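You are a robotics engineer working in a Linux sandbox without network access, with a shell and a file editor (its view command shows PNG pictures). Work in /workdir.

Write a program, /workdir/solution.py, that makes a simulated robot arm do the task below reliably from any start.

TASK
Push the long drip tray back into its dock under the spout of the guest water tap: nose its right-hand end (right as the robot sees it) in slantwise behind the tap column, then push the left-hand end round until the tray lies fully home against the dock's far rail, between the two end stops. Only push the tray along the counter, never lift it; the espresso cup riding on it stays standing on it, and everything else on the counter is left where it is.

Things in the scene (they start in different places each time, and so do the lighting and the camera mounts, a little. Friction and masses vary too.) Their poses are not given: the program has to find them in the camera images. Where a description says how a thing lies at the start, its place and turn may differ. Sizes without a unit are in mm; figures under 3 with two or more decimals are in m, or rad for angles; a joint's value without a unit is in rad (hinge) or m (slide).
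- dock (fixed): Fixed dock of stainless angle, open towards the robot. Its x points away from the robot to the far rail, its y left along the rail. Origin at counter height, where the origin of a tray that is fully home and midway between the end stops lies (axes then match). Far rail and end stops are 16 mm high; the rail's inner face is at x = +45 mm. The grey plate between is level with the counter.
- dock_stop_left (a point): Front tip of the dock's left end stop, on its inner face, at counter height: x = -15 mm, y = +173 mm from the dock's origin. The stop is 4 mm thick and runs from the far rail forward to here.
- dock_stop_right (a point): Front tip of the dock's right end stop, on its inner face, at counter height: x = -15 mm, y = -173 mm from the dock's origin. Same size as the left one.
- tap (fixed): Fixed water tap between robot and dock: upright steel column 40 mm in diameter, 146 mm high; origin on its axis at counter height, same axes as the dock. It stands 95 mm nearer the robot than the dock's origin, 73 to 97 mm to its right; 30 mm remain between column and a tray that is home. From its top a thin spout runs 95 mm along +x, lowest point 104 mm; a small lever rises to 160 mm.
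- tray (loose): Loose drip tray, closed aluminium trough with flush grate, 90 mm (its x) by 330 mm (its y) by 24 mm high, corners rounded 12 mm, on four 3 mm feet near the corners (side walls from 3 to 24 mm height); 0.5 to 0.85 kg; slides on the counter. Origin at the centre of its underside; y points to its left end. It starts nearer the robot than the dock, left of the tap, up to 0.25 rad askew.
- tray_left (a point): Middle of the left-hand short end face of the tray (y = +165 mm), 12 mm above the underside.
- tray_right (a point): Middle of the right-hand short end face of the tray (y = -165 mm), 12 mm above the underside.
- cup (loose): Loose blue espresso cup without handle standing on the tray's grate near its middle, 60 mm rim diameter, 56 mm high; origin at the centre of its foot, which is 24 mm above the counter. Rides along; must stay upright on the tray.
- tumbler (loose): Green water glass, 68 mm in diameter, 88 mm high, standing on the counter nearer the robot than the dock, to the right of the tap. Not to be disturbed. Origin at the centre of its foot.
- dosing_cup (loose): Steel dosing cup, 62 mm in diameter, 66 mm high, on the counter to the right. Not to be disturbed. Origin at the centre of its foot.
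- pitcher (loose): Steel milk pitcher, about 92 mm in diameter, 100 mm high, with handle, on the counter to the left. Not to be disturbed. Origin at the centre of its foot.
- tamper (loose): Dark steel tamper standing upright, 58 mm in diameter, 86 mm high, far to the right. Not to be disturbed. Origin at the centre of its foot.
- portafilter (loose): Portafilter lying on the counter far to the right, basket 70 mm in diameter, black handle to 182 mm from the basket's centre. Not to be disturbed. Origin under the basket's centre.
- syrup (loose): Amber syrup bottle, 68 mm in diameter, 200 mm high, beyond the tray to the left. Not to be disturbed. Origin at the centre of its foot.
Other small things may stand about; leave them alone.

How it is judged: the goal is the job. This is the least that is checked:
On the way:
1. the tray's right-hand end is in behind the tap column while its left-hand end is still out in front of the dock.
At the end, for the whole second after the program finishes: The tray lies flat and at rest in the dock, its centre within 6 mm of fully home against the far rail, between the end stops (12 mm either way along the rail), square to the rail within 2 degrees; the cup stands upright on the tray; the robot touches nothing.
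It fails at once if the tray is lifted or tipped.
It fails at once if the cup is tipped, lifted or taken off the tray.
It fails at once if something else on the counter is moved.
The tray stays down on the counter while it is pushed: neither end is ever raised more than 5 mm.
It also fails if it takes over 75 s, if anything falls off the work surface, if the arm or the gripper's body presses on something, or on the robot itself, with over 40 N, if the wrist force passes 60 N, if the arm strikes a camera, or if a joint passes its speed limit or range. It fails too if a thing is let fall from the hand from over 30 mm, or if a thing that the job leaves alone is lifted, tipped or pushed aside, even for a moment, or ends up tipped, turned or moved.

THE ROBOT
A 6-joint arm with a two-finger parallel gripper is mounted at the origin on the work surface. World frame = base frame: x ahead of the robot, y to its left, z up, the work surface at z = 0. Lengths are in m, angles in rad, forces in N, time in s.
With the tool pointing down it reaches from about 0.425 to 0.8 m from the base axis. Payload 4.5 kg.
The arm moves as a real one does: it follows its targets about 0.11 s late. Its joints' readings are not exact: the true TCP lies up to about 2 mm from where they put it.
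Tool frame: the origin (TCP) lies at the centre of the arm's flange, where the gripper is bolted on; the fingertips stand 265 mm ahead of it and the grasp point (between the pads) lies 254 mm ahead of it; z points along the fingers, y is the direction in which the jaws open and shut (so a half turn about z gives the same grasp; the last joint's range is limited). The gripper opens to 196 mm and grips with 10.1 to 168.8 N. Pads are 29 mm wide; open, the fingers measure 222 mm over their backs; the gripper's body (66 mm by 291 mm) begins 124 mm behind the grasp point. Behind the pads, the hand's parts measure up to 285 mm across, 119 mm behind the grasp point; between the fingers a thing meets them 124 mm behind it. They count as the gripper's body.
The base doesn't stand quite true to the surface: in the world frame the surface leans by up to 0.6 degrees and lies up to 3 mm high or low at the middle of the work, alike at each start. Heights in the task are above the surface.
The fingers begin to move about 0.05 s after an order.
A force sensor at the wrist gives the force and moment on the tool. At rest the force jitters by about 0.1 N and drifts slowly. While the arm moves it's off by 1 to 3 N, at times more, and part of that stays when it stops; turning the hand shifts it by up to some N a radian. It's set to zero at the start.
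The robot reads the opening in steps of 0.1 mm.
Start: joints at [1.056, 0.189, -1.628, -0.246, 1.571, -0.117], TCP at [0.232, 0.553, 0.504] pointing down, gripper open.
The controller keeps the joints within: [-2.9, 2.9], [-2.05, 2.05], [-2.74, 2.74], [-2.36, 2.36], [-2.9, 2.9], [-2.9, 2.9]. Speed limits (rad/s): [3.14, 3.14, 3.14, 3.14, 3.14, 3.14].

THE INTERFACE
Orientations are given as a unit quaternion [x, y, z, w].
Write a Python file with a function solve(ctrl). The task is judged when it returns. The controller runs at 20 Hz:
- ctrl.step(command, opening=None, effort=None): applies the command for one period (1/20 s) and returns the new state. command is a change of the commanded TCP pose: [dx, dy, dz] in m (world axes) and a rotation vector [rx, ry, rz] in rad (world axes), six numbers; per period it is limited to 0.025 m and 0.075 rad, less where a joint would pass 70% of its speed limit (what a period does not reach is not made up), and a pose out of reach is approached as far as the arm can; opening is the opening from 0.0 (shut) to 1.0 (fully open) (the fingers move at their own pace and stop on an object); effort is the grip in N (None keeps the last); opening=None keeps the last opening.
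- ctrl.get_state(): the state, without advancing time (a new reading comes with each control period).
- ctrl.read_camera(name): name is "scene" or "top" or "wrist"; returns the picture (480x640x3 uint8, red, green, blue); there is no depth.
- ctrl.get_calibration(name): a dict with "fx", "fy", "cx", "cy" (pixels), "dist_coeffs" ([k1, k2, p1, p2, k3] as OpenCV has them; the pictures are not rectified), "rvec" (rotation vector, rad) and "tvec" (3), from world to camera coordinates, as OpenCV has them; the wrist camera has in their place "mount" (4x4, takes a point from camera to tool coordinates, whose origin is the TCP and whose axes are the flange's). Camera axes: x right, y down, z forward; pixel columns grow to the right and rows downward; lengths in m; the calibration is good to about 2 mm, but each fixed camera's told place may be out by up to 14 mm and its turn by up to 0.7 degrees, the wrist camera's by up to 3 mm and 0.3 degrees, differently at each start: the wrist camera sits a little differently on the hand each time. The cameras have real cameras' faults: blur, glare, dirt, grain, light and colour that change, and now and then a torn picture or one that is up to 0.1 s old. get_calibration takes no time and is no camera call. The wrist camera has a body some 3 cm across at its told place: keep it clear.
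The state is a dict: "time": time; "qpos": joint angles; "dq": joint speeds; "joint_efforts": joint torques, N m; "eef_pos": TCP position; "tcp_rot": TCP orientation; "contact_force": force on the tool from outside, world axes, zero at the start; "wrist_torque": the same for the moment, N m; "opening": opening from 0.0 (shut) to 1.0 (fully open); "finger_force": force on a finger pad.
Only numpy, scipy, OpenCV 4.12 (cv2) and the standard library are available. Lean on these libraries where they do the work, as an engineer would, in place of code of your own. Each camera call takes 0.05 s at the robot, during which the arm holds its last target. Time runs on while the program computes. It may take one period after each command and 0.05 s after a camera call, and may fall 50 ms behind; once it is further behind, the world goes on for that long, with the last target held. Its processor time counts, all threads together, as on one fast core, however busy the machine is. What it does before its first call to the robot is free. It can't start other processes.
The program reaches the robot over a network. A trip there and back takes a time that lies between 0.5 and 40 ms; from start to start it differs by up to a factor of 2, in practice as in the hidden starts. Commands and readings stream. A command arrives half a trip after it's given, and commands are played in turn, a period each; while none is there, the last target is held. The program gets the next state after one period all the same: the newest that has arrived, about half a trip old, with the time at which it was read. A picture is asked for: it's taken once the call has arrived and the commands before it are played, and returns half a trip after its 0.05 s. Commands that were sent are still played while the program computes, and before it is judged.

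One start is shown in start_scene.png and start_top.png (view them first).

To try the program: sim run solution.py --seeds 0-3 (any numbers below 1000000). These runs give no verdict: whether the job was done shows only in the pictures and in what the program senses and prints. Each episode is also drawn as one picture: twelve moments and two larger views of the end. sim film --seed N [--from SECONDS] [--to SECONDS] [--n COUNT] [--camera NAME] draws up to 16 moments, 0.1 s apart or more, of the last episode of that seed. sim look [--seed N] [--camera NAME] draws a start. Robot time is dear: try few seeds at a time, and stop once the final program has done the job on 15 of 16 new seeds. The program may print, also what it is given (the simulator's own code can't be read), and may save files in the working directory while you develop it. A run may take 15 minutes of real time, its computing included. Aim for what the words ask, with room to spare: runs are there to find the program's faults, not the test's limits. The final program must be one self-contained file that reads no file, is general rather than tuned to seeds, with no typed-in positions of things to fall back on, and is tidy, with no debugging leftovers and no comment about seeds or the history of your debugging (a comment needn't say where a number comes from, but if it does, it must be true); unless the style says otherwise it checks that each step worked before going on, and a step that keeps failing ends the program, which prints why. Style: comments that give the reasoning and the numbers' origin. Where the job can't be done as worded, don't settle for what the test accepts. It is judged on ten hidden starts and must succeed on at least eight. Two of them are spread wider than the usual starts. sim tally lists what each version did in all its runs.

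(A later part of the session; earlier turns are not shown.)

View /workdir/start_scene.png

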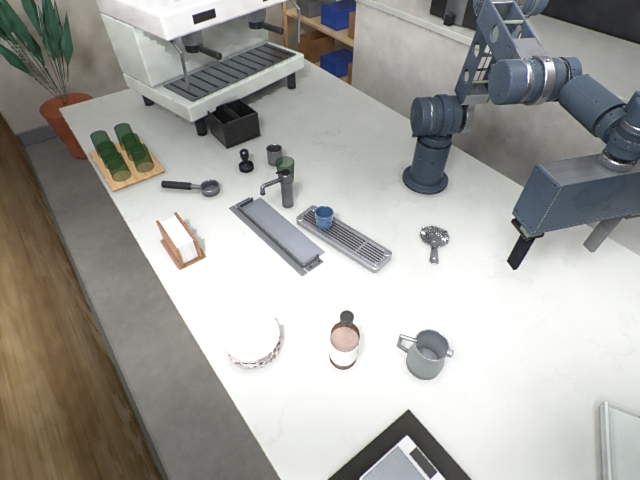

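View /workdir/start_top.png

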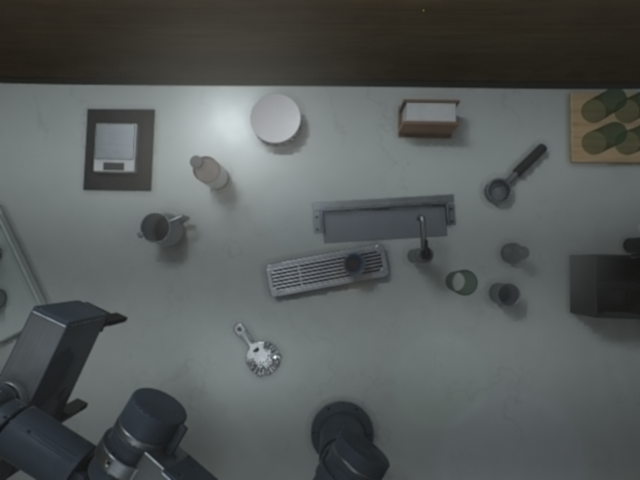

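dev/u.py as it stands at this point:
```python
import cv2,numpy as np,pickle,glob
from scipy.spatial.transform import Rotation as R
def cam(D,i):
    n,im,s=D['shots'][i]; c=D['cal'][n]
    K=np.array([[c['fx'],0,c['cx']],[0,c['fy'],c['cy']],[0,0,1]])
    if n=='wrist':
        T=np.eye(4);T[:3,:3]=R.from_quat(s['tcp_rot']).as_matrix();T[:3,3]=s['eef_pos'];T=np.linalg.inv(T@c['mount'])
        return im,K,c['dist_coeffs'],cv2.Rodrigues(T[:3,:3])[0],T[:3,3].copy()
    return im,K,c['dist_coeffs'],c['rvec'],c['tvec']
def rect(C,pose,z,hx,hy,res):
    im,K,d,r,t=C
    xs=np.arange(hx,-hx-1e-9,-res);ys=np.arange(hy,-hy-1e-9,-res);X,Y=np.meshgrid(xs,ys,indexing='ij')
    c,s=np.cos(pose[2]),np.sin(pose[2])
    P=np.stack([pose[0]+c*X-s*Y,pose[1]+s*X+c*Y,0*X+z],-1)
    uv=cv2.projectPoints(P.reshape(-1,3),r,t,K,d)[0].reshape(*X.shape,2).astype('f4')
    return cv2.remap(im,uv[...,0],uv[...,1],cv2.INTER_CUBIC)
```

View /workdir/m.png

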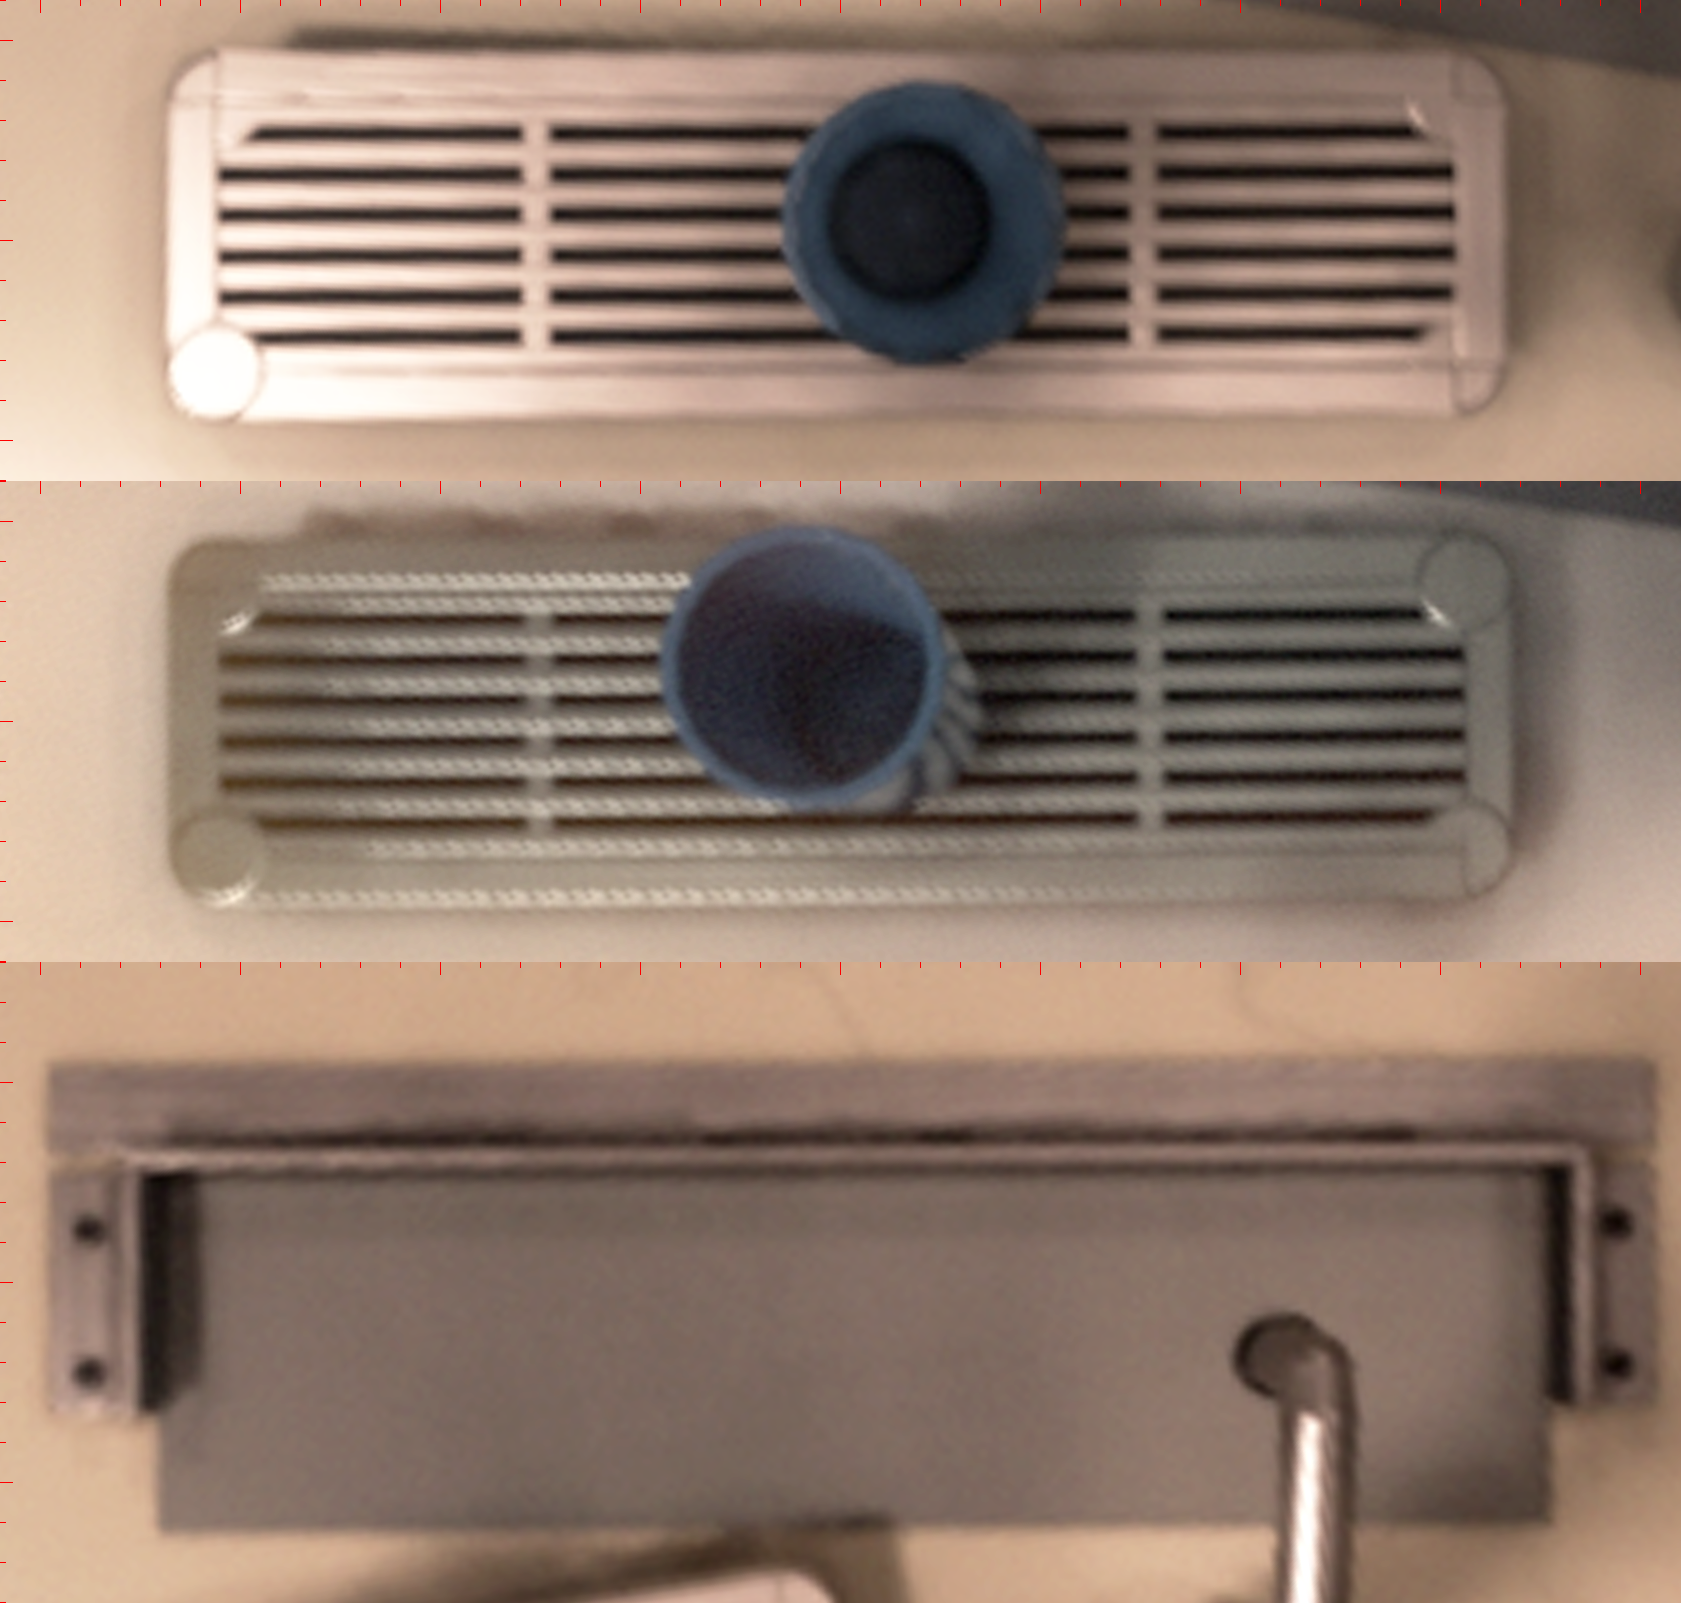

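```bash
cd /workdir; mkdir -p tops; for s in $(seq 8 55); do f=$(sim look --seed $s --camera top | awk '{print $2}'); cp $f tops/$s.png; done; for s in 0 1 2 3 4 5 6 7; do cp pics/look_$((s+1)).png tops/$s.png; done; python3 -c "
import cv2,numpy as np
im=[]
for i in range(8,56):
  a=cv2.normalize(cv2.imread(f'tops/{i}.png')[120:380,100:500],None,0,255,cv2.NORM_MINMAX); cv2.putText(a,str(i),(5,250),0,.7,(0,0,255),2); im.append(a)
for k in range(2): cv2.imwrite(f'm{k}.png',np.vstack([np.hstack(im[k*24+i*4:k*24+i*4+4]) for i in range(6)]))"
```

View /workdir/m0.png

View /workdir/m1.png

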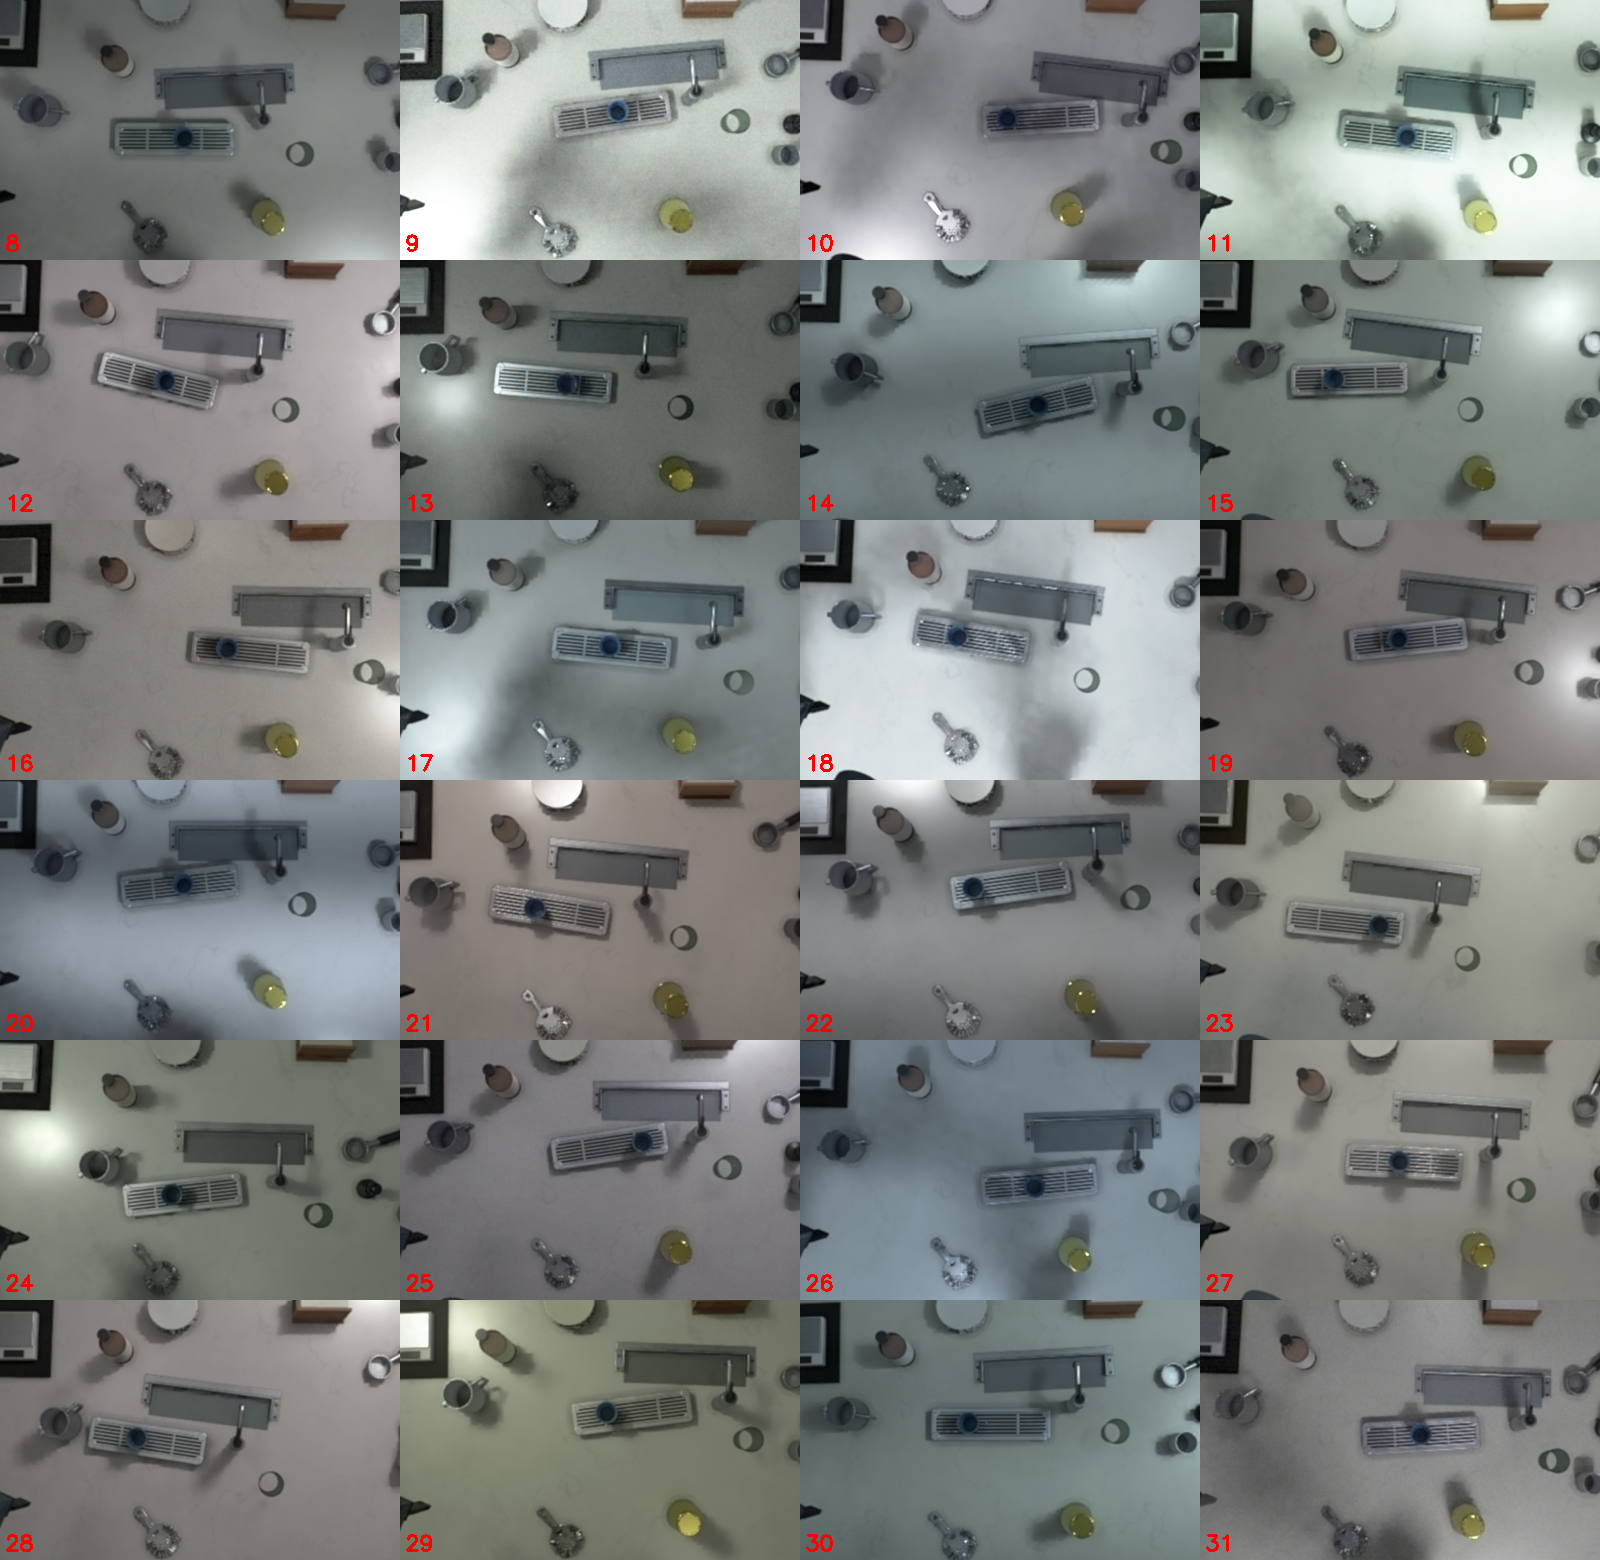

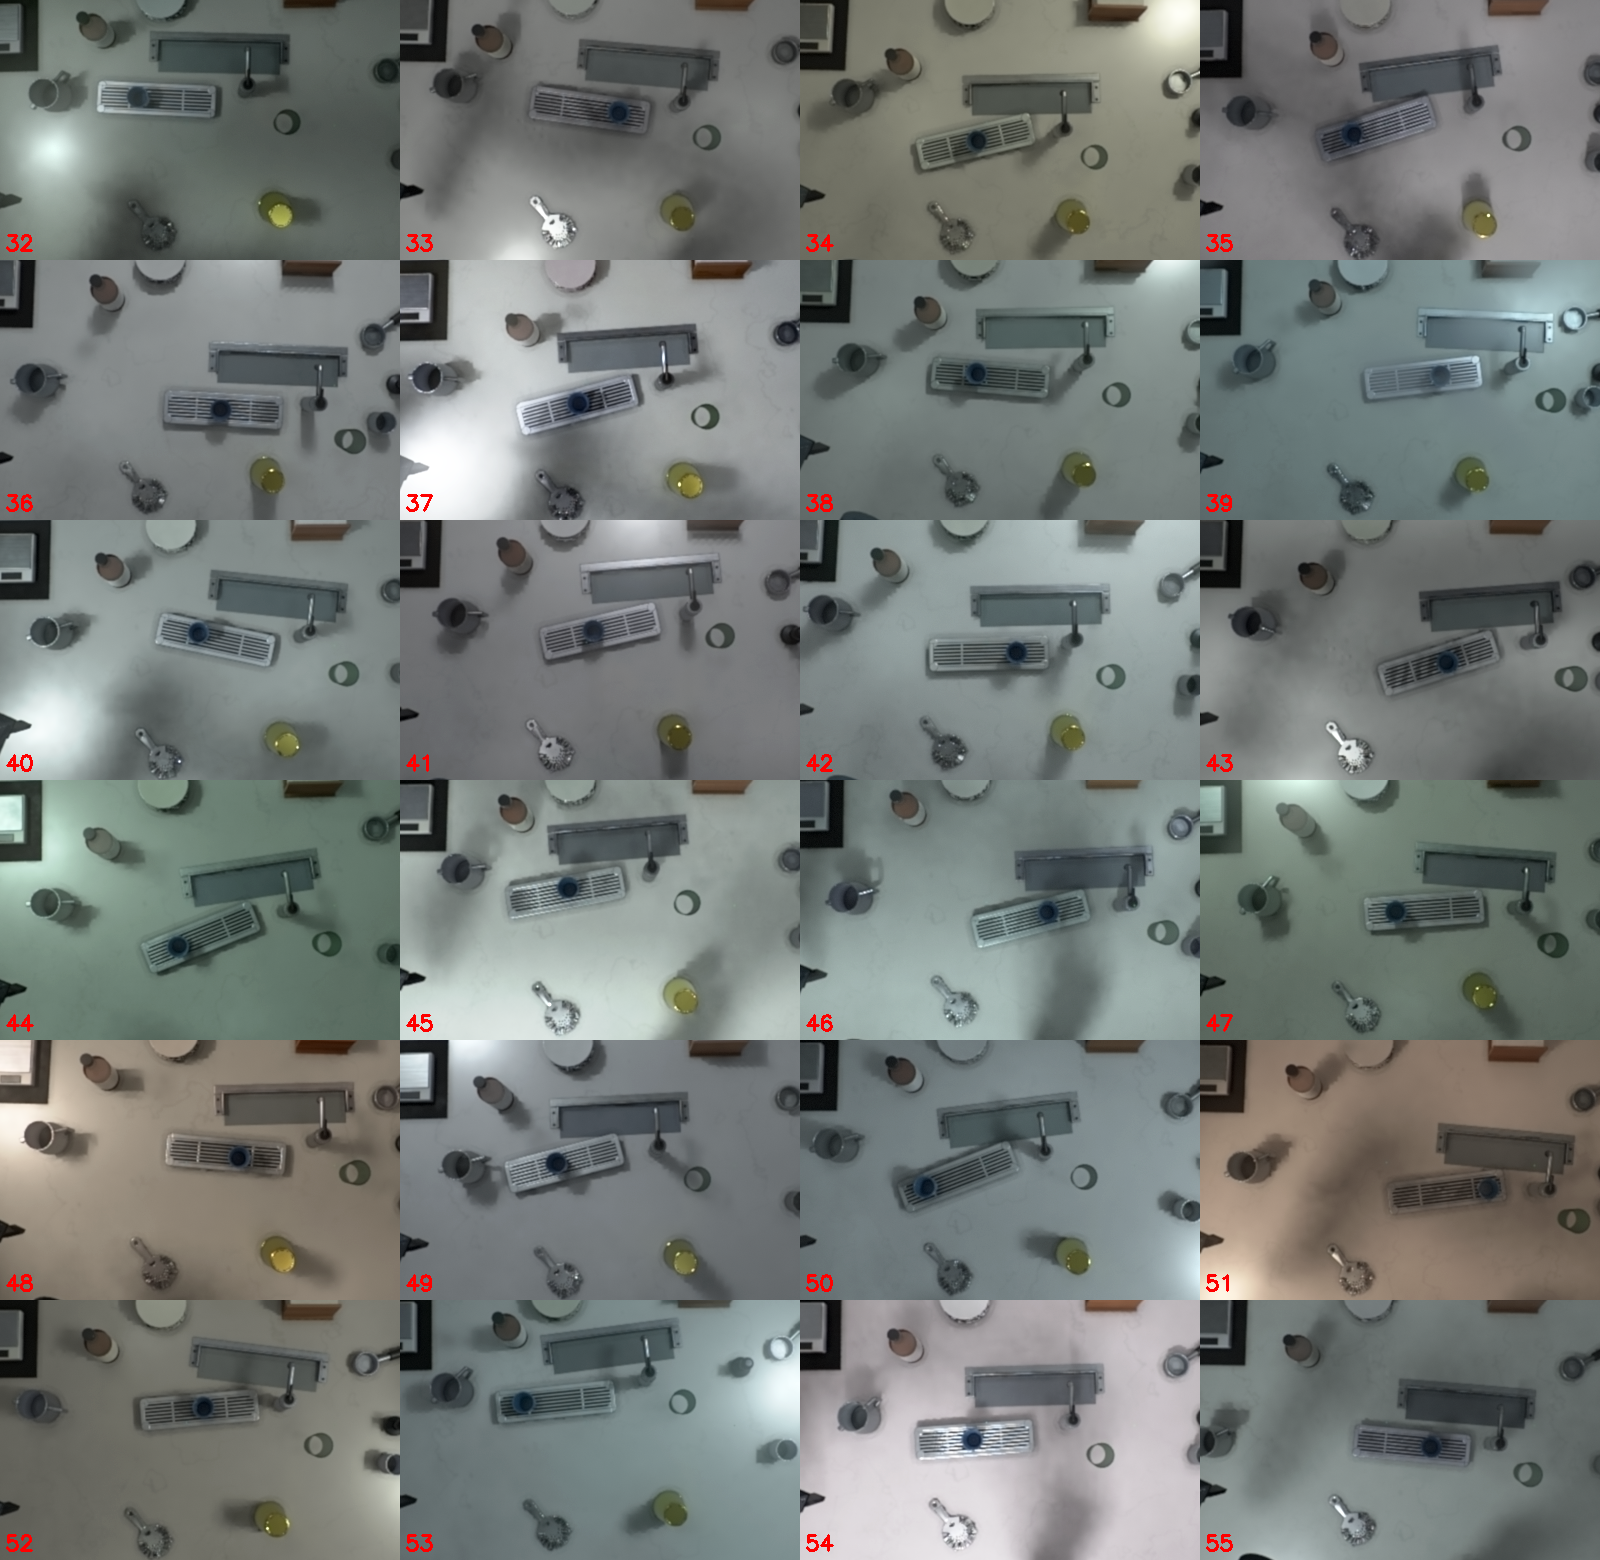

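```bash
cd /workdir/dev; cat > k.py <<'E'
from u import *
from scipy.optimize import least_squares
D=pickle.load(open(sorted(glob.glob('../data/a_*'))[0],'rb'))
q=np.array([s['qpos'] for s in D['log']]);p=np.array([s['eef_pos'] for s in D['log']])
def fk(a,q):
    r=a[0]+a[1]*np.sin(q[:,1])+a[2]*np.sin(q[:,1]-q[:,2]); z=a[3]+a[1]*np.cos(q[:,1])+a[2]*np.cos(q[:,1]-q[:,2])
    return np.c_[r*np.cos(q[:,0])-a[4]*np.sin(q[:,0]),r*np.sin(q[:,0])+a[4]*np.cos(q[:,0]),z]
r=least_squares(lambda a:(fk(a,q)-p).ravel(),[0,.4,.4,.1,.07]);print(r.x,abs(r.fun).max());a=r.x
for z in (.275,.30,.35):
  for rr in (.30,.32,.34,.36,.38,.40,.425):
    d=np.hypot(np.sqrt(rr**2-a[4]**2)-a[0],z-a[3]); print(z,rr,np.arccos(np.clip((d*d-a[1]**2-a[2]**2)/(2*a[1]*a[2]),-1,1)).round(3),end=' | ')
  print()
E
python3 k.py
```

```text
[0.22379344 0.37385169 0.31133487 0.21259497 0.07005981] 0.0006403101460261684
0.275 0.3 2.943 | 0.275 0.32 2.882 | 0.275 0.34 2.821 | 0.275 0.36 2.76 | 0.275 0.38 2.699 | 0.275 0.4 2.638 | 0.275 0.425 2.561 | 
0.3 0.3 2.873 | 0.3 0.32 2.825 | 0.3 0.34 2.774 | 0.3 0.36 2.719 | 0.3 0.38 2.663 | 0.3 0.4 2.606 | 0.3 0.425 2.532 | 
0.35 0.3 2.728 | 0.35 0.32 2.695 | 0.35 0.34 2.657 | 0.35 0.36 2.614 | 0.35 0.38 2.567 | 0.35 0.4 2.518 | 0.35 0.425 2.452 |
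```

```bash
cd /workdir/dev; cat > vis.py <<'E'
import cv2
import numpy as np
from scipy.ndimage import gaussian_filter1d
from scipy.optimize import least_squares
from scipy.spatial.transform import Rotation

TRAY_HX, TRAY_HY, TRAY_TOP = 0.045, 0.165, 0.024
SLOT_X = np.array([-0.025, -0.015, -0.005, 0.005, 0.015, 0.025])
SLOT_W, SLOT_END, CROSSBAR_Y, CROSSBAR_W = 0.004, 0.153, 0.075, 0.006
PLATE_HX, STOP_Y, STOP_TIP_X = 0.045, 0.173, -0.015
FLANGE_X, FLANGE_Y = 0.071, 0.199

def rot(a):
    return np.array([[np.cos(a), -np.sin(a)], [np.sin(a), np.cos(a)]])
def compose(a, b):
    return np.r_[a[:2] + rot(a[2]) @ np.asarray(b[:2]), a[2] + b[2]]
def relative(a, b):
    return np.r_[rot(-a[2]) @ (b[:2] - a[:2]), b[2] - a[2]]

class View:
    def __init__(self, picture, cal, state):
        K = np.array([[cal["fx"], 0, cal["cx"]], [0, cal["fy"], cal["cy"]], [0, 0, 1]])
        grey = cv2.cvtColor(picture, cv2.COLOR_RGB2GRAY).astype(np.float32)
        if np.any(cal["dist_coeffs"]):
            grey = cv2.undistort(grey, K, np.asarray(cal["dist_coeffs"]))
        self.image = np.log(grey + 8.0)
        self.seen = np.ones(grey.shape, np.uint8)
        if "mount" in cal:
            tool = np.eye(4)
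            tool[:3, :3] = Rotation.from_quat(state["tcp_rot"]).as_matrix()
            tool[:3, 3] = state["eef_pos"]
            to_camera = np.linalg.inv(tool @ np.asarray(cal["mount"]))[:3]
            self.seen[276:] = 0
        else:
            to_camera = np.c_[Rotation.from_rotvec(np.ravel(cal["rvec"])).as_matrix(), np.ravel(cal["tvec"])]
        self.P = K @ to_camera
        self.eye = -to_camera[:, :3].T @ to_camera[:, 3]

    def plan(self, pose, z, half, res):
        n = np.round(np.asarray(half) / res).astype(int)
        R = rot(pose[2]) * res
        origin = pose[:2] - R @ n
        to_world = np.array([[R[0, 1], R[0, 0], origin[0]], [R[1, 1], R[1, 0], origin[1]], [0, 0, z], [0, 0, 1]])
        H, size = self.P @ to_world, (2 * n[1] + 1, 2 * n[0] + 1)
        return (cv2.warpPerspective(self.image, H, size, flags=cv2.INTER_LINEAR | cv2.WARP_INVERSE_MAP, borderMode=cv2.BORDER_REPLICATE),
                cv2.warpPerspective(self.seen, H, size, flags=cv2.INTER_NEAREST | cv2.WARP_INVERSE_MAP))

def grate_pattern(x, y):
    slots = (np.abs(x[..., None] - SLOT_X).min(-1) < SLOT_W / 2) & (np.abs(y) < SLOT_END)
    return -1.0 * (slots & (np.abs(np.abs(y) - CROSSBAR_Y) > CROSSBAR_W / 2))
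def dock_pattern(x, y):
    plate = (np.abs(x) < PLATE_HX) & (np.abs(y) < STOP_Y + .004)
    flange = (x > STOP_TIP_X) & (x < FLANGE_X) & (np.abs(y) < FLANGE_Y)
    return -0.6 * (plate | flange) - 0.4 * plate

def search(view, pattern, size, centre, reach, turns, z, res, grain):
    def band(im):
        im = cv2.GaussianBlur(im, (0, 0), 0.7)
        im = im - cv2.GaussianBlur(im, (0, 0), grain / res)
        return im / np.sqrt(cv2.GaussianBlur(im * im, (0, 0), 2 * grain / res) + 0.03 ** 2)
    n = np.round(np.asarray(size) / res).astype(int)
    x, y = np.meshgrid(*[(np.arange(4 * (2 * k + 1)) - 4 * k - 1.5) * res / 4 for k in n], indexing="ij")
    template = band(cv2.resize(pattern(x, y).astype(np.float32), (2 * n[1] + 1, 2 * n[0] + 1), interpolation=cv2.INTER_AREA))
    best = (-1, None)
    for turn in turns:
        frame = compose(centre, (0, 0, turn))
        image, seen = view.plan(frame, z, np.add(size, reach), res)
        score = cv2.matchTemplate(band(image) * seen, template, cv2.TM_CCORR)
        score /= (template ** 2).sum()
        _, peak, _, (col, row) = cv2.minMaxLoc(score)
        if peak > best[0]:
            offset = (np.array([row, col]) - (np.array(score.shape) - 1) / 2) * res
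            best = (peak, compose(frame, (*offset, 0)))
    return best

RES = 0.0005
def kernel(shape, half):
    u = np.arange(-round(half / RES), round(half / RES) + 1) * RES
    k = shape(u); k = k - k.mean()
    return k / np.abs(k).sum() * 2
def bump(u, s): return np.exp(-0.5 * (u / s) ** 2)
EDGE = kernel(lambda u: u * bump(u, 0.0012), 0.004)
COMB = kernel(lambda u: -np.cos(2 * np.pi * (u - SLOT_X[0]) / 0.010), 0.030)
RIDGE = kernel(lambda u: bump(u, 0.0025) - 0.5 * bump(u, 0.005), 0.009)

def tray_probes():
    strip = np.arange(-0.008, 0.0081, 0.001)
    probes = [(0, 0.0, y + strip, COMB) for y in np.r_[-0.135:-0.09:3j, -0.06:0.06:7j, 0.09:0.135:3j]]
    for pair in SLOT_X[1:5].reshape(2, 2):
        lines = (pair[:, None] + [-0.0005, 0, 0.0005]).ravel()
        for s in (-1, 1):
            probes += [(1, s * SLOT_END, lines, s * EDGE), (1, s * CROSSBAR_Y, lines, RIDGE)]
    return probes
def dock_probes():
    strip = np.arange(-0.005, 0.0051, 0.001)
    probes = [(0, -PLATE_HX, y + strip, -EDGE) for y in np.linspace(-0.16, 0.16, 17)]
    probes += [(0, FLANGE_X, y + strip, EDGE) for y in np.linspace(-0.185, 0.185, 13)]
    for s in (-1, 1):
        probes += [(1, s * STOP_Y, x + strip/2, s * EDGE) for x in (-0.039, -0.033, -0.027)]
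        probes += [(1, s * FLANGE_Y, x + strip, s * EDGE) for x in (-0.005, 0.012, 0.03, 0.06)]
    return probes

def refine(view, probes, pose, z, reaches, dbg=False):
    half = np.array([0.09, 0.22]); mid = np.round(half / RES).astype(int)
    z0=z
    for reach in reaches:
        image, seen = view.plan(pose, z, half, RES)
        rows, shifts, ids = [], [], []
        for j,(axis, at, lines, k) in enumerate(probes):
            n = len(k) // 2 + round(reach / RES)
            along = mid[axis] + round(at / RES) + np.arange(-n, n + 1)
            across = mid[1 - axis] + np.round(lines / RES).astype(int)
            index = np.ix_(along, across) if axis == 0 else np.ix_(across, along)
            if not seen[index].all(): continue
            r = np.correlate(image[index].mean(1 - axis), k, "valid")
            i = r.argmax()
            if r[i] < 0.04 or i in (0, len(r) - 1): continue
            shifts.append((i - len(r) // 2 + 0.5 * (r[i - 1] - r[i + 1]) / (r[i - 1] - 2 * r[i] + r[i + 1])) * RES)
            c = lines.mean(); ids.append((j,r[i]))
            rows.append([1, 0, -c, at] if axis == 0 else [0, 1, c, at])
        if len(rows) < 6: return None
        A, b = np.array(rows), np.array(shifts)
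        depth = view.eye[2] - z
        prior = lambda p: 0.1*(z + p[3]*depth - z0)
        fit = least_squares(lambda p: np.r_[A @ p - b, prior(p)], np.zeros(4), loss="soft_l1", f_scale=0.0004, x_scale=[1, 1, 10, 10])
        fit = least_squares(lambda p: np.r_[A @ p - b, prior(p)], fit.x, loss="cauchy", f_scale=0.0006, x_scale=[1, 1, 10, 10])
        pose = compose(pose, fit.x[:3])
        s = 1 + fit.x[3]
        pose[:2] = view.eye[:2] + (pose[:2] - view.eye[:2]) / s
        z = view.eye[2] - depth / s
    good = np.abs(fit.fun[:-1]) < 0.0012
    if dbg: print(' '.join(f'{j}:{1e3*e:.1f}({r:.2f})' for (j,r),e in zip(ids,-fit.fun)))
    return pose, z, int(A[good, 0].sum()), int(A[good, 1].sum())
E
cat > t1.py <<'E'
from u import *
from vis import *
import time
np.set_printoptions(precision=4,suppress=True,linewidth=200)
DD=[pickle.load(open(f,'rb')) for f in sorted(glob.glob('../data/a_*'))]
cal=DD[1]['cal']['top']; out=[]
for i in range(56):
    im=cv2.imread(f'../tops/{i}.png')[:,:,::-1].copy(); v=View(im,cal,None); t=time.time()
    sc,d=search(v,dock_pattern,(.09,.225),np.array([.62,0,0]),(.25,.4),np.arange(-.5,.51,.04),0,.004,.012)
    t=time.time()-t
    s2,tr=search(v,grate_pattern,(.045,.165),compose(d,(-.15,.16,0)),(.1,.12),np.arange(-.4,.5,.015),.024,.002,.004)
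    r=relative(d,tr); nl=compose(tr,(-.075,.03,0))
    print(i,round(sc,2),d,round(t,2),round(s2,2),r,compose(r,(0,.165,0))[:2],compose(r,(0,-.165,0))[:2],np.hypot(*nl[:2]).round(3))
    a=v.plan(d,0,(.1,.24),.002)[0]; out.append(cv2.normalize(a,None,0,255,cv2.NORM_MINMAX).astype('u1')[::-1,::-1])
cv2.imwrite('../m.png',np.vstack([np.hstack(out[i*7:i*7+7]) for i in range(8)]))
for D in DD:
    v=View(D['shots'][0][1],D['cal']['top'],None)
    sc,d=search(v,dock_pattern,(.09,.225),np.array([.62,0,0]),(.25,.4),np.arange(-.5,.51,.04),0,.004,.012);print('top',d)
    for i in (3,6,7,8,11):
        n,im,s=D['shots'][i]; v=View(im,D['cal'][n],s); t=time.time()
        sc,d1=search(v,dock_pattern,(.09,.225),d,(.04,.04),np.arange(-.06,.061,.015),0,.002,.008)
        print(i,'dock',round(sc,2),refine(v,dock_probes(),d1,0,(.006,.003),i==3),time.time()-t);t=time.time()
        s2,tr=search(v,grate_pattern,(.045,.165),compose(d,(-.15,.16,0)),(.12,.14),np.arange(-.5,.55,.015),.024,.002,.004);t1=time.time()
        print(i,'   tray',round(s2,2),tr,refine(v,tray_probes(),tr,.024,(.0045,.003),i==3),t1-t,time.time()-t1)
E
python3 t1.py
```

View /workdir/m.png

```text
0 0.49 [ 0.6139 -0.0719 -0.14  ] 0.31 0.59 [-0.128   0.1621  0.185 ] [-0.1584  0.3243] [-0.0977 -0.0001] 0.453
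1 0.69 [0.6892 0.0825 0.14  ] 0.23 0.63 [-0.126   0.1614  0.14  ] [-0.149   0.3248] [-0.1029 -0.002 ] 0.517
2 0.51 [ 0.6853 -0.1385 -0.14  ] 0.24 0.68 [-0.138  0.161  0.08 ] [-0.1512  0.3254] [-0.1249 -0.0035] 0.504
3 0.62 [ 0.6901 -0.0934 -0.02  ] 0.22 0.61 [-0.1342  0.1683  0.02  ] [-0.1375  0.3333] [-0.1309  0.0034] 0.496
4 0.49 [ 0.6107 -0.1522 -0.14  ] 0.26 0.67 [-0.1317  0.1701  0.215 ] [-0.1669  0.3313] [-0.0965  0.0089] 0.431
5 0.65 [ 0.637   0.0831 -0.06  ] 0.21 0.71 [-0.1383  0.1452  0.11  ] [-0.1564  0.3092] [-0.1202 -0.0188] 0.505
6 0.78 [ 0.6914 -0.0123 -0.06  ] 0.2 0.68 [-0.1353  0.1641 -0.13  ] [-0.114   0.3277] [-0.1567  0.0005] 0.538
7 0.55 [ 0.6582  0.0605 -0.1   ] 0.22 0.69 [-0.1195  0.1708 -0.04  ] [-0.1129  0.3357] [-0.1261  0.0059] 0.562
8 0.56 [0.6194 0.028  0.02  ] 0.19 0.74 [-0.1347  0.1434 -0.04  ] [-0.1281  0.3082] [-0.1413 -0.0215] 0.454
9 0.55 [ 0.6793 -0.0704  0.1   ] 0.22 0.62 [-0.1155  0.1452  0.035 ] [-0.1212  0.3101] [-0.1097 -0.0197] 0.479
10 0.55 [ 0.6339 -0.1878 -0.14  ] 0.2 0.65 [-0.121   0.1573  0.185 ] [-0.1514  0.3195] [-0.0907 -0.0049] 0.46
11 0.53 [ 0.5958 -0.0855 -0.14  ] 0.19 0.65 [-0.1341  0.1721  0.005 ] [-0.1349  0.3371] [-0.1332  0.0071] 0.441
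12 0.56 [ 0.655   0.0286 -0.1   ] 0.19 0.69 [-0.1381  0.1724 -0.145 ] [-0.1142  0.3357] [-0.1619  0.0091] 0.537
13 0.56 [ 0.6548  0.046  -0.06  ] 0.19 0.64 [-0.1374  0.1735 -0.04  ] [-0.1309  0.3384] [-0.144   0.0086] 0.528
14 0.41 [ 0.5974 -0.1576  0.06  ] 0.19 0.69 [-0.1254  0.1578  0.155 ] [-0.1508  0.3208] [-0.0999 -0.0052] 0.383
15 0.51 [ 0.6487  0.0606 -0.14  ] 0.26 0.62 [-0.1319  0.1608  0.155 ] [-0.1574  0.3238] [-0.1064 -0.0022] 0.536
16 0.6 [ 0.6162 -0.192  -0.02  ] 0.2 0.7 [-0.121   0.1475 -0.085 ] [-0.1069  0.3119] [-0.135  -0.0169] 0.427
17 0.54 [ 0.6253 -0.1125 -0.06  ] 0.18 0.72 [-0.1254  0.1707 -0.055 ] [-0.1163  0.3354] [-0.1344  0.0059] 0.451
18 0.72 [ 0.6404  0.0012 -0.14  ] 0.28 0.63 [-0.124  0.159 -0.04 ] [-0.1174  0.3238] [-0.1306 -0.0059] 0.52
19 0.5 [ 0.6434 -0.0922 -0.14  ] 0.19 0.63 [-0.1288  0.1485  0.23  ] [-0.1664  0.3092] [-0.0912 -0.0121] 0.469
20 0.52 [ 0.6917 -0.0134 -0.02  ] 0.19 0.65 [-0.1202  0.1637  0.125 ] [-0.1408  0.3275] [-0.0997  0.    ] 0.527
21 0.51 [ 0.6288  0.0474 -0.1   ] 0.19 0.72 [-0.1389  0.1753 -0.07  ] [-0.1274  0.3399] [-0.1504  0.0107] 0.52
22 0.43 [ 0.7056 -0.0783  0.02  ] 0.19 0.74 [-0.1286  0.1483  0.11  ] [-0.1467  0.3123] [-0.1105 -0.0157] 0.503
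23 0.6 [ 0.5848  0.0656 -0.14  ] 0.21 0.67 [-0.1361  0.1663  0.02  ] [-0.1394  0.3312] [-0.1328  0.0013] 0.495
24 0.66 [ 0.5704 -0.0251 -0.06  ] 0.32 0.65 [-0.1424  0.1632  0.155 ] [-0.1679  0.3262] [-0.1169  0.0002] 0.398
25 0.39 [ 0.6945 -0.0775 -0.02  ] 0.2 0.66 [-0.1252  0.1436  0.155 ] [-0.1506  0.3067] [-0.0997 -0.0194] 0.502
26 0.61 [ 0.6034 -0.1684  0.02  ] 0.21 0.65 [-0.134   0.1608  0.05  ] [-0.1423  0.3256] [-0.1258 -0.004 ] 0.39
27 0.49 [ 0.6486 -0.0752 -0.1   ] 0.27 0.69 [-0.1376  0.1484  0.035 ] [-0.1434  0.3133] [-0.1318 -0.0165] 0.47
28 0.54 [ 0.5735  0.0712 -0.14  ] 0.2 0.62 [-0.1181  0.1572 -0.025 ] [-0.1139  0.3221] [-0.1222 -0.0077] 0.499
29 0.68 [ 0.6792 -0.1478 -0.06  ] 0.2 0.74 [-0.1338  0.1486  0.17  ] [-0.1617  0.3112] [-0.1059 -0.0141] 0.478
30 0.49 [ 0.6698 -0.0291  0.06  ] 0.19 0.72 [-0.138   0.1592 -0.07  ] [-0.1265  0.3238] [-0.1496 -0.0054] 0.473
31 0.48 [ 0.6156 -0.14   -0.06  ] 0.2 0.61 [-0.135   0.1697  0.11  ] [-0.1531  0.3337] [-0.1169  0.0057] 0.42
32 0.58 [ 0.7169  0.0421 -0.02  ] 0.18 0.58 [-0.1255  0.173  -0.04  ] [-0.1189  0.3379] [-0.1321  0.0082] 0.579
33 0.58 [ 0.6765 -0.0378 -0.1   ] 0.18 0.63 [-0.1305  0.1509 -0.055 ] [-0.1214  0.3157] [-0.1395 -0.0138] 0.52
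34 0.54 [0.5959 0.0035 0.02  ] 0.19 0.65 [-0.1159  0.1628  0.2   ] [-0.1487  0.3245] [-0.0831  0.0011] 0.435
35 0.56 [0.6517 0.0045 0.14  ] 0.29 0.67 [-0.1183  0.1771  0.155 ] [-0.1437  0.3401] [-0.0928  0.0141] 0.462
36 0.67 [ 0.5644 -0.1249 -0.06  ] 0.19 0.73 [-0.1221  0.1517 -0.01  ] [-0.1204  0.3167] [-0.1237 -0.0133] 0.385
37 0.58 [0.6111 0.0155 0.06  ] 0.19 0.63 [-0.1367  0.1543  0.185 ] [-0.1671  0.3165] [-0.1064 -0.0078] 0.422
38 0.5 [ 0.6727 -0.035   0.02  ] 0.19 0.72 [-0.1277  0.1614 -0.115 ] [-0.1088  0.3254] [-0.1466 -0.0025] 0.497
39 0.35 [0.5237 0.0788 0.1   ] 0.2 0.06 [-0.0616  0.0417  0.02  ] [-0.0649  0.2067] [-0.0583 -0.1232] 0.403
40 0.59 [ 0.6478 -0.1234 -0.1   ] 0.23 0.67 [-0.1312  0.1659 -0.115 ] [-0.1123  0.3298] [-0.1501  0.002 ] 0.478
41 0.33 [ 0.6992 -0.0513  0.06  ] 0.19 0.75 [-0.131   0.1549  0.155 ] [-0.1565  0.3179] [-0.1055 -0.0081] 0.492
42 0.66 [ 0.6204 -0.02    0.02  ] 0.22 0.71 [-0.1201  0.1497 -0.01  ] [-0.1185  0.3147] [-0.1218 -0.0153] 0.45
43 0.56 [ 0.6139 -0.1647  0.06  ] 0.2 0.61 [-0.1344  0.1636  0.23  ] [-0.172   0.3243] [-0.0968  0.003 ] 0.389
44 0.53 [ 0.5865 -0.0492  0.14  ] 0.19 0.7 [-0.1329  0.1661  0.23  ] [-0.1705  0.3267] [-0.0953  0.0054] 0.364
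45 0.7 [0.6935 0.0445 0.06  ] 0.2 0.69 [-0.1275  0.1565  0.11  ] [-0.1456  0.3205] [-0.1094 -0.0076] 0.522
46 0.57 [ 0.6109 -0.1442  0.02  ] 0.22 0.7 [-0.1253  0.1593  0.215 ] [-0.1605  0.3205] [-0.0901 -0.0019] 0.403
47 0.61 [ 0.6136 -0.1441 -0.1   ] 0.22 0.68 [-0.1263  0.1637  0.155 ] [-0.1518  0.3267] [-0.1008  0.0007] 0.432
48 0.62 [ 0.6829 -0.1468  0.02  ] 0.2 0.73 [-0.1301  0.1758 -0.115 ] [-0.1111  0.3397] [-0.149   0.0119] 0.482
49 0.53 [0.6512 0.0406 0.02  ] 0.28 0.69 [-0.1209  0.1586  0.23  ] [-0.1585  0.3192] [-0.0833 -0.0021] 0.493
50 0.42 [0.6371 0.0701 0.1   ] 0.27 0.73 [-0.1325  0.1564  0.26  ] [-0.1749  0.3158] [-0.0901 -0.0031] 0.462
51 0.6 [ 0.5515 -0.2022 -0.1   ] 0.2 0.69 [-0.1233  0.1597  0.215 ] [-0.1585  0.3209] [-0.0881 -0.0015] 0.367
52 0.43 [ 0.6829 -0.0695 -0.14  ] 0.2 0.63 [-0.1431  0.1472  0.215 ] [-0.1783  0.3084] [-0.1079 -0.014 ] 0.499
53 0.55 [0.7366 0.0609 0.14  ] 0.21 0.62 [-0.1269  0.1788 -0.055 ] [-0.1179  0.3435] [-0.136  0.014] 0.564
54 0.72 [ 0.6201 -0.004   0.02  ] 0.23 0.67 [-0.1365  0.1745  0.035 ] [-0.1423  0.3394] [-0.1307  0.0096] 0.448
55 0.7 [ 0.5666 -0.0911 -0.1   ] 0.2 0.64 [-0.1182  0.1437 -0.01  ] [-0.1165  0.3087] [-0.1198 -0.0213] 0.405
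top [0.6777 0.1063 0.1   ]
0:0.0(0.29) 2:0.1(0.11) 3:-0.0(0.25) 4:-0.1(0.30) 5:-0.1(0.28) 6:-0.2(0.28) 7:-0.1(0.29) 8:0.2(0.12) 9:0.2(0.13) 10:-0.1(0.24) 11:0.2(0.26) 12:-0.2(0.25) 13:-0.1(0.18) 14:-0.6(0.18) 15:-0.2(0.25) 16:-0.1(0.25) 17:-0.5(0.23) 18:-0.3(0.25) 19:-0.1(0.25) 20:0.1(0.24) 21:0.3(0.22) 22:0.2(0.24) 23:0.2(0.24) 24:0.3(0.23) 25:0.3(0.25) 26:0.2(0.26) 27:0.0(0.26) 28:0.1(0.27) 29:0.1(0.26) 30:-0.0(0.32) 31:0.0(0.31) 32:0.3(0.31) 33:-0.1(0.26) 34:-0.1(0.29) 35:0.1(0.28) 36:0.1(0.26) 37:-0.5(0.28) 38:-0.6(0.28) 39:-0.7(0.28) 40:0.1(0.26) 41:0.1(0.27) 42:0.2(0.27) 43:0.3(0.29)
3 dock 0.56 (array([0.6846, 0.0918, 0.1146]), np.float64(0.0044936672840188985), 29, 14) 0.18468117713928223
0:0.1(0.59) 1:0.0(0.63) 2:-0.0(0.63) 3:0.0(0.60) 4:-0.0(0.51) 5:0.2(0.11) 7:-0.1(0.06) 8:-0.2(0.46) 9:-0.2(0.57) 10:-0.2(0.56) 11:0.1(0.43) 12:0.6(0.37) 13:0.3(0.49) 14:-0.3(0.65) 15:0.3(0.32) 16:-0.1(0.48) 17:0.0(0.54) 18:-0.1(0.75) 19:0.2(0.28) 20:-0.3(0.45)
3    tray 0.69 [0.5366 0.2386 0.275 ] (array([0.536 , 0.2373, 0.271 ]), np.float64(0.03014427253670776), 12, 8) 0.49669432640075684 0.05221104621887207
6 dock 0.59 (array([0.685 , 0.0913, 0.1159]), np.float64(0.0061679732254334985), 29, 14) 0.15288972854614258
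6    tray 0.6 [0.536  0.2405 0.275 ] (array([0.5367, 0.2358, 0.2685]), np.float64(0.03231356631652038), 11, 8) 0.497150182723999 0.06079411506652832
7 dock 0.35 (array([0.6843, 0.0917, 0.1116]), np.float64(0.004447021204139312), 20, 13) 0.14935564994812012
7    tray 0.73 [0.5366 0.2386 0.275 ] (array([0.5358, 0.2375, 0.2706]), np.float64(0.02934965981434101), 13, 8) 0.5191543102264404 0.06870269775390625
8 dock 0.2 (array([0.6866, 0.0924, 0.1118]), np.float64(-1.8318679906315083e-15), 12, 3) 0.15186834335327148
8    tray 0.64 [0.5385 0.2392 0.275 ] (array([0.5362, 0.2374, 0.2697]), np.float64(0.028703607062319947), 13, 8) 0.5101914405822754 0.06173253059387207
11 dock 0.21 (array([0.6853, 0.0916, 0.1135]), np.float64(0.003672107257777446), 14, 9) 0.17120885848999023
11    tray 0.68 [0.5366 0.2386 0.275 ] (array([0.5365, 0.2372, 0.2701]), np.float64(0.029531235288541957), 13, 8) 0.5059385299682617 0.06582427024841309
top [ 0.6139 -0.0719 -0.14  ]
1:-0.2(0.15) 2:-0.0(0.14) 3:-0.1(0.18) 4:-0.2(0.19) 5:-0.2(0.19) 6:-0.1(0.19) 7:-0.3(0.19) 8:-0.6(0.15) 11:-0.1(0.07) 12:-0.4(0.12) 13:-0.4(0.15) 14:-0.3(0.20) 15:-0.4(0.20) 16:-0.4(0.19) 17:-0.4(0.18) 18:-0.1(0.18) 19:0.4(0.15) 20:0.6(0.16) 21:0.2(0.17) 22:0.3(0.16) 23:0.5(0.16) 24:0.6(0.16) 25:0.7(0.15) 26:0.6(0.17) 27:0.6(0.19) 28:0.4(0.19) 29:0.5(0.20) 30:0.2(0.23) 31:-0.4(0.20) 32:-1.1(0.18) 33:0.4(0.21) 34:0.3(0.21) 35:0.6(0.24) 36:0.5(0.21) 37:-0.7(0.20) 38:-0.4(0.22) 39:-0.3(0.21) 40:-0.1(0.18) 41:-0.1(0.20) 42:-0.0(0.21) 43:0.3(0.20)
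3 dock 0.45 (array([ 0.6013, -0.0694, -0.1264]), np.float64(0.0024816641429410424), 27, 14) 0.16990375518798828
0:0.0(0.70) 1:-0.1(0.72) 2:-0.0(0.69) 3:0.0(0.61) 4:0.1(0.10) 6:-0.0(0.12) 7:-0.0(0.67) 8:-0.0(0.70) 9:-0.0(0.73) 10:0.0(0.72) 11:0.0(0.71) 12:-0.0(0.66) 13:0.2(0.81) 14:-0.3(0.86) 15:0.1(0.51) 16:0.2(0.84) 17:0.2(0.78) 18:-0.4(0.86) 19:0.1(0.63) 20:-0.1(0.85)
3    tray 0.74 [0.4977 0.108  0.05  ] (array([0.4983, 0.1079, 0.0545]), np.float64(0.026283055067756578), 12, 8) 0.48843979835510254 0.06357145309448242
6 dock 0.34 (array([ 0.6019, -0.0688, -0.1241]), np.float64(0.005951251650089973), 26, 13) 0.17040109634399414
6    tray 0.66 [0.4976 0.11   0.05  ] (array([0.4988, 0.1072, 0.0575]), np.float64(0.030074485419822716), 7, 7) 0.5009400844573975 0.06417965888977051
7 dock 0.39 (array([ 0.6012, -0.0693, -0.1279]), np.float64(0.0020312607906306512), 27, 14) 0.16790390014648438
7    tray 0.67 [0.4977 0.108  0.05  ] (array([0.4985, 0.1077, 0.0521]), np.float64(0.026439003988129928), 13, 8) 0.4997532367706299 0.07136869430541992
8 dock 0.17 (array([ 0.59  , -0.0708, -0.1972]), np.float64(0.002231641404378315), 7, 5) 0.19806241989135742
8    tray 0.81 [0.4998 0.1061 0.05  ] (array([0.499 , 0.1071, 0.0503]), np.float64(0.026777160586069937), 13, 8) 0.529371976852417 0.07039928436279297
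11 dock 0.43 (array([ 0.6015, -0.0701, -0.129 ]), np.float64(0.00348061783038095), 30, 8) 0.17946553230285645
11    tray 0.69 [0.4998 0.1061 0.05  ] (array([0.4991, 0.1072, 0.0529]), np.float64(0.026960203763436164), 12, 8) 0.5518581867218018 0.06656169891357422
```

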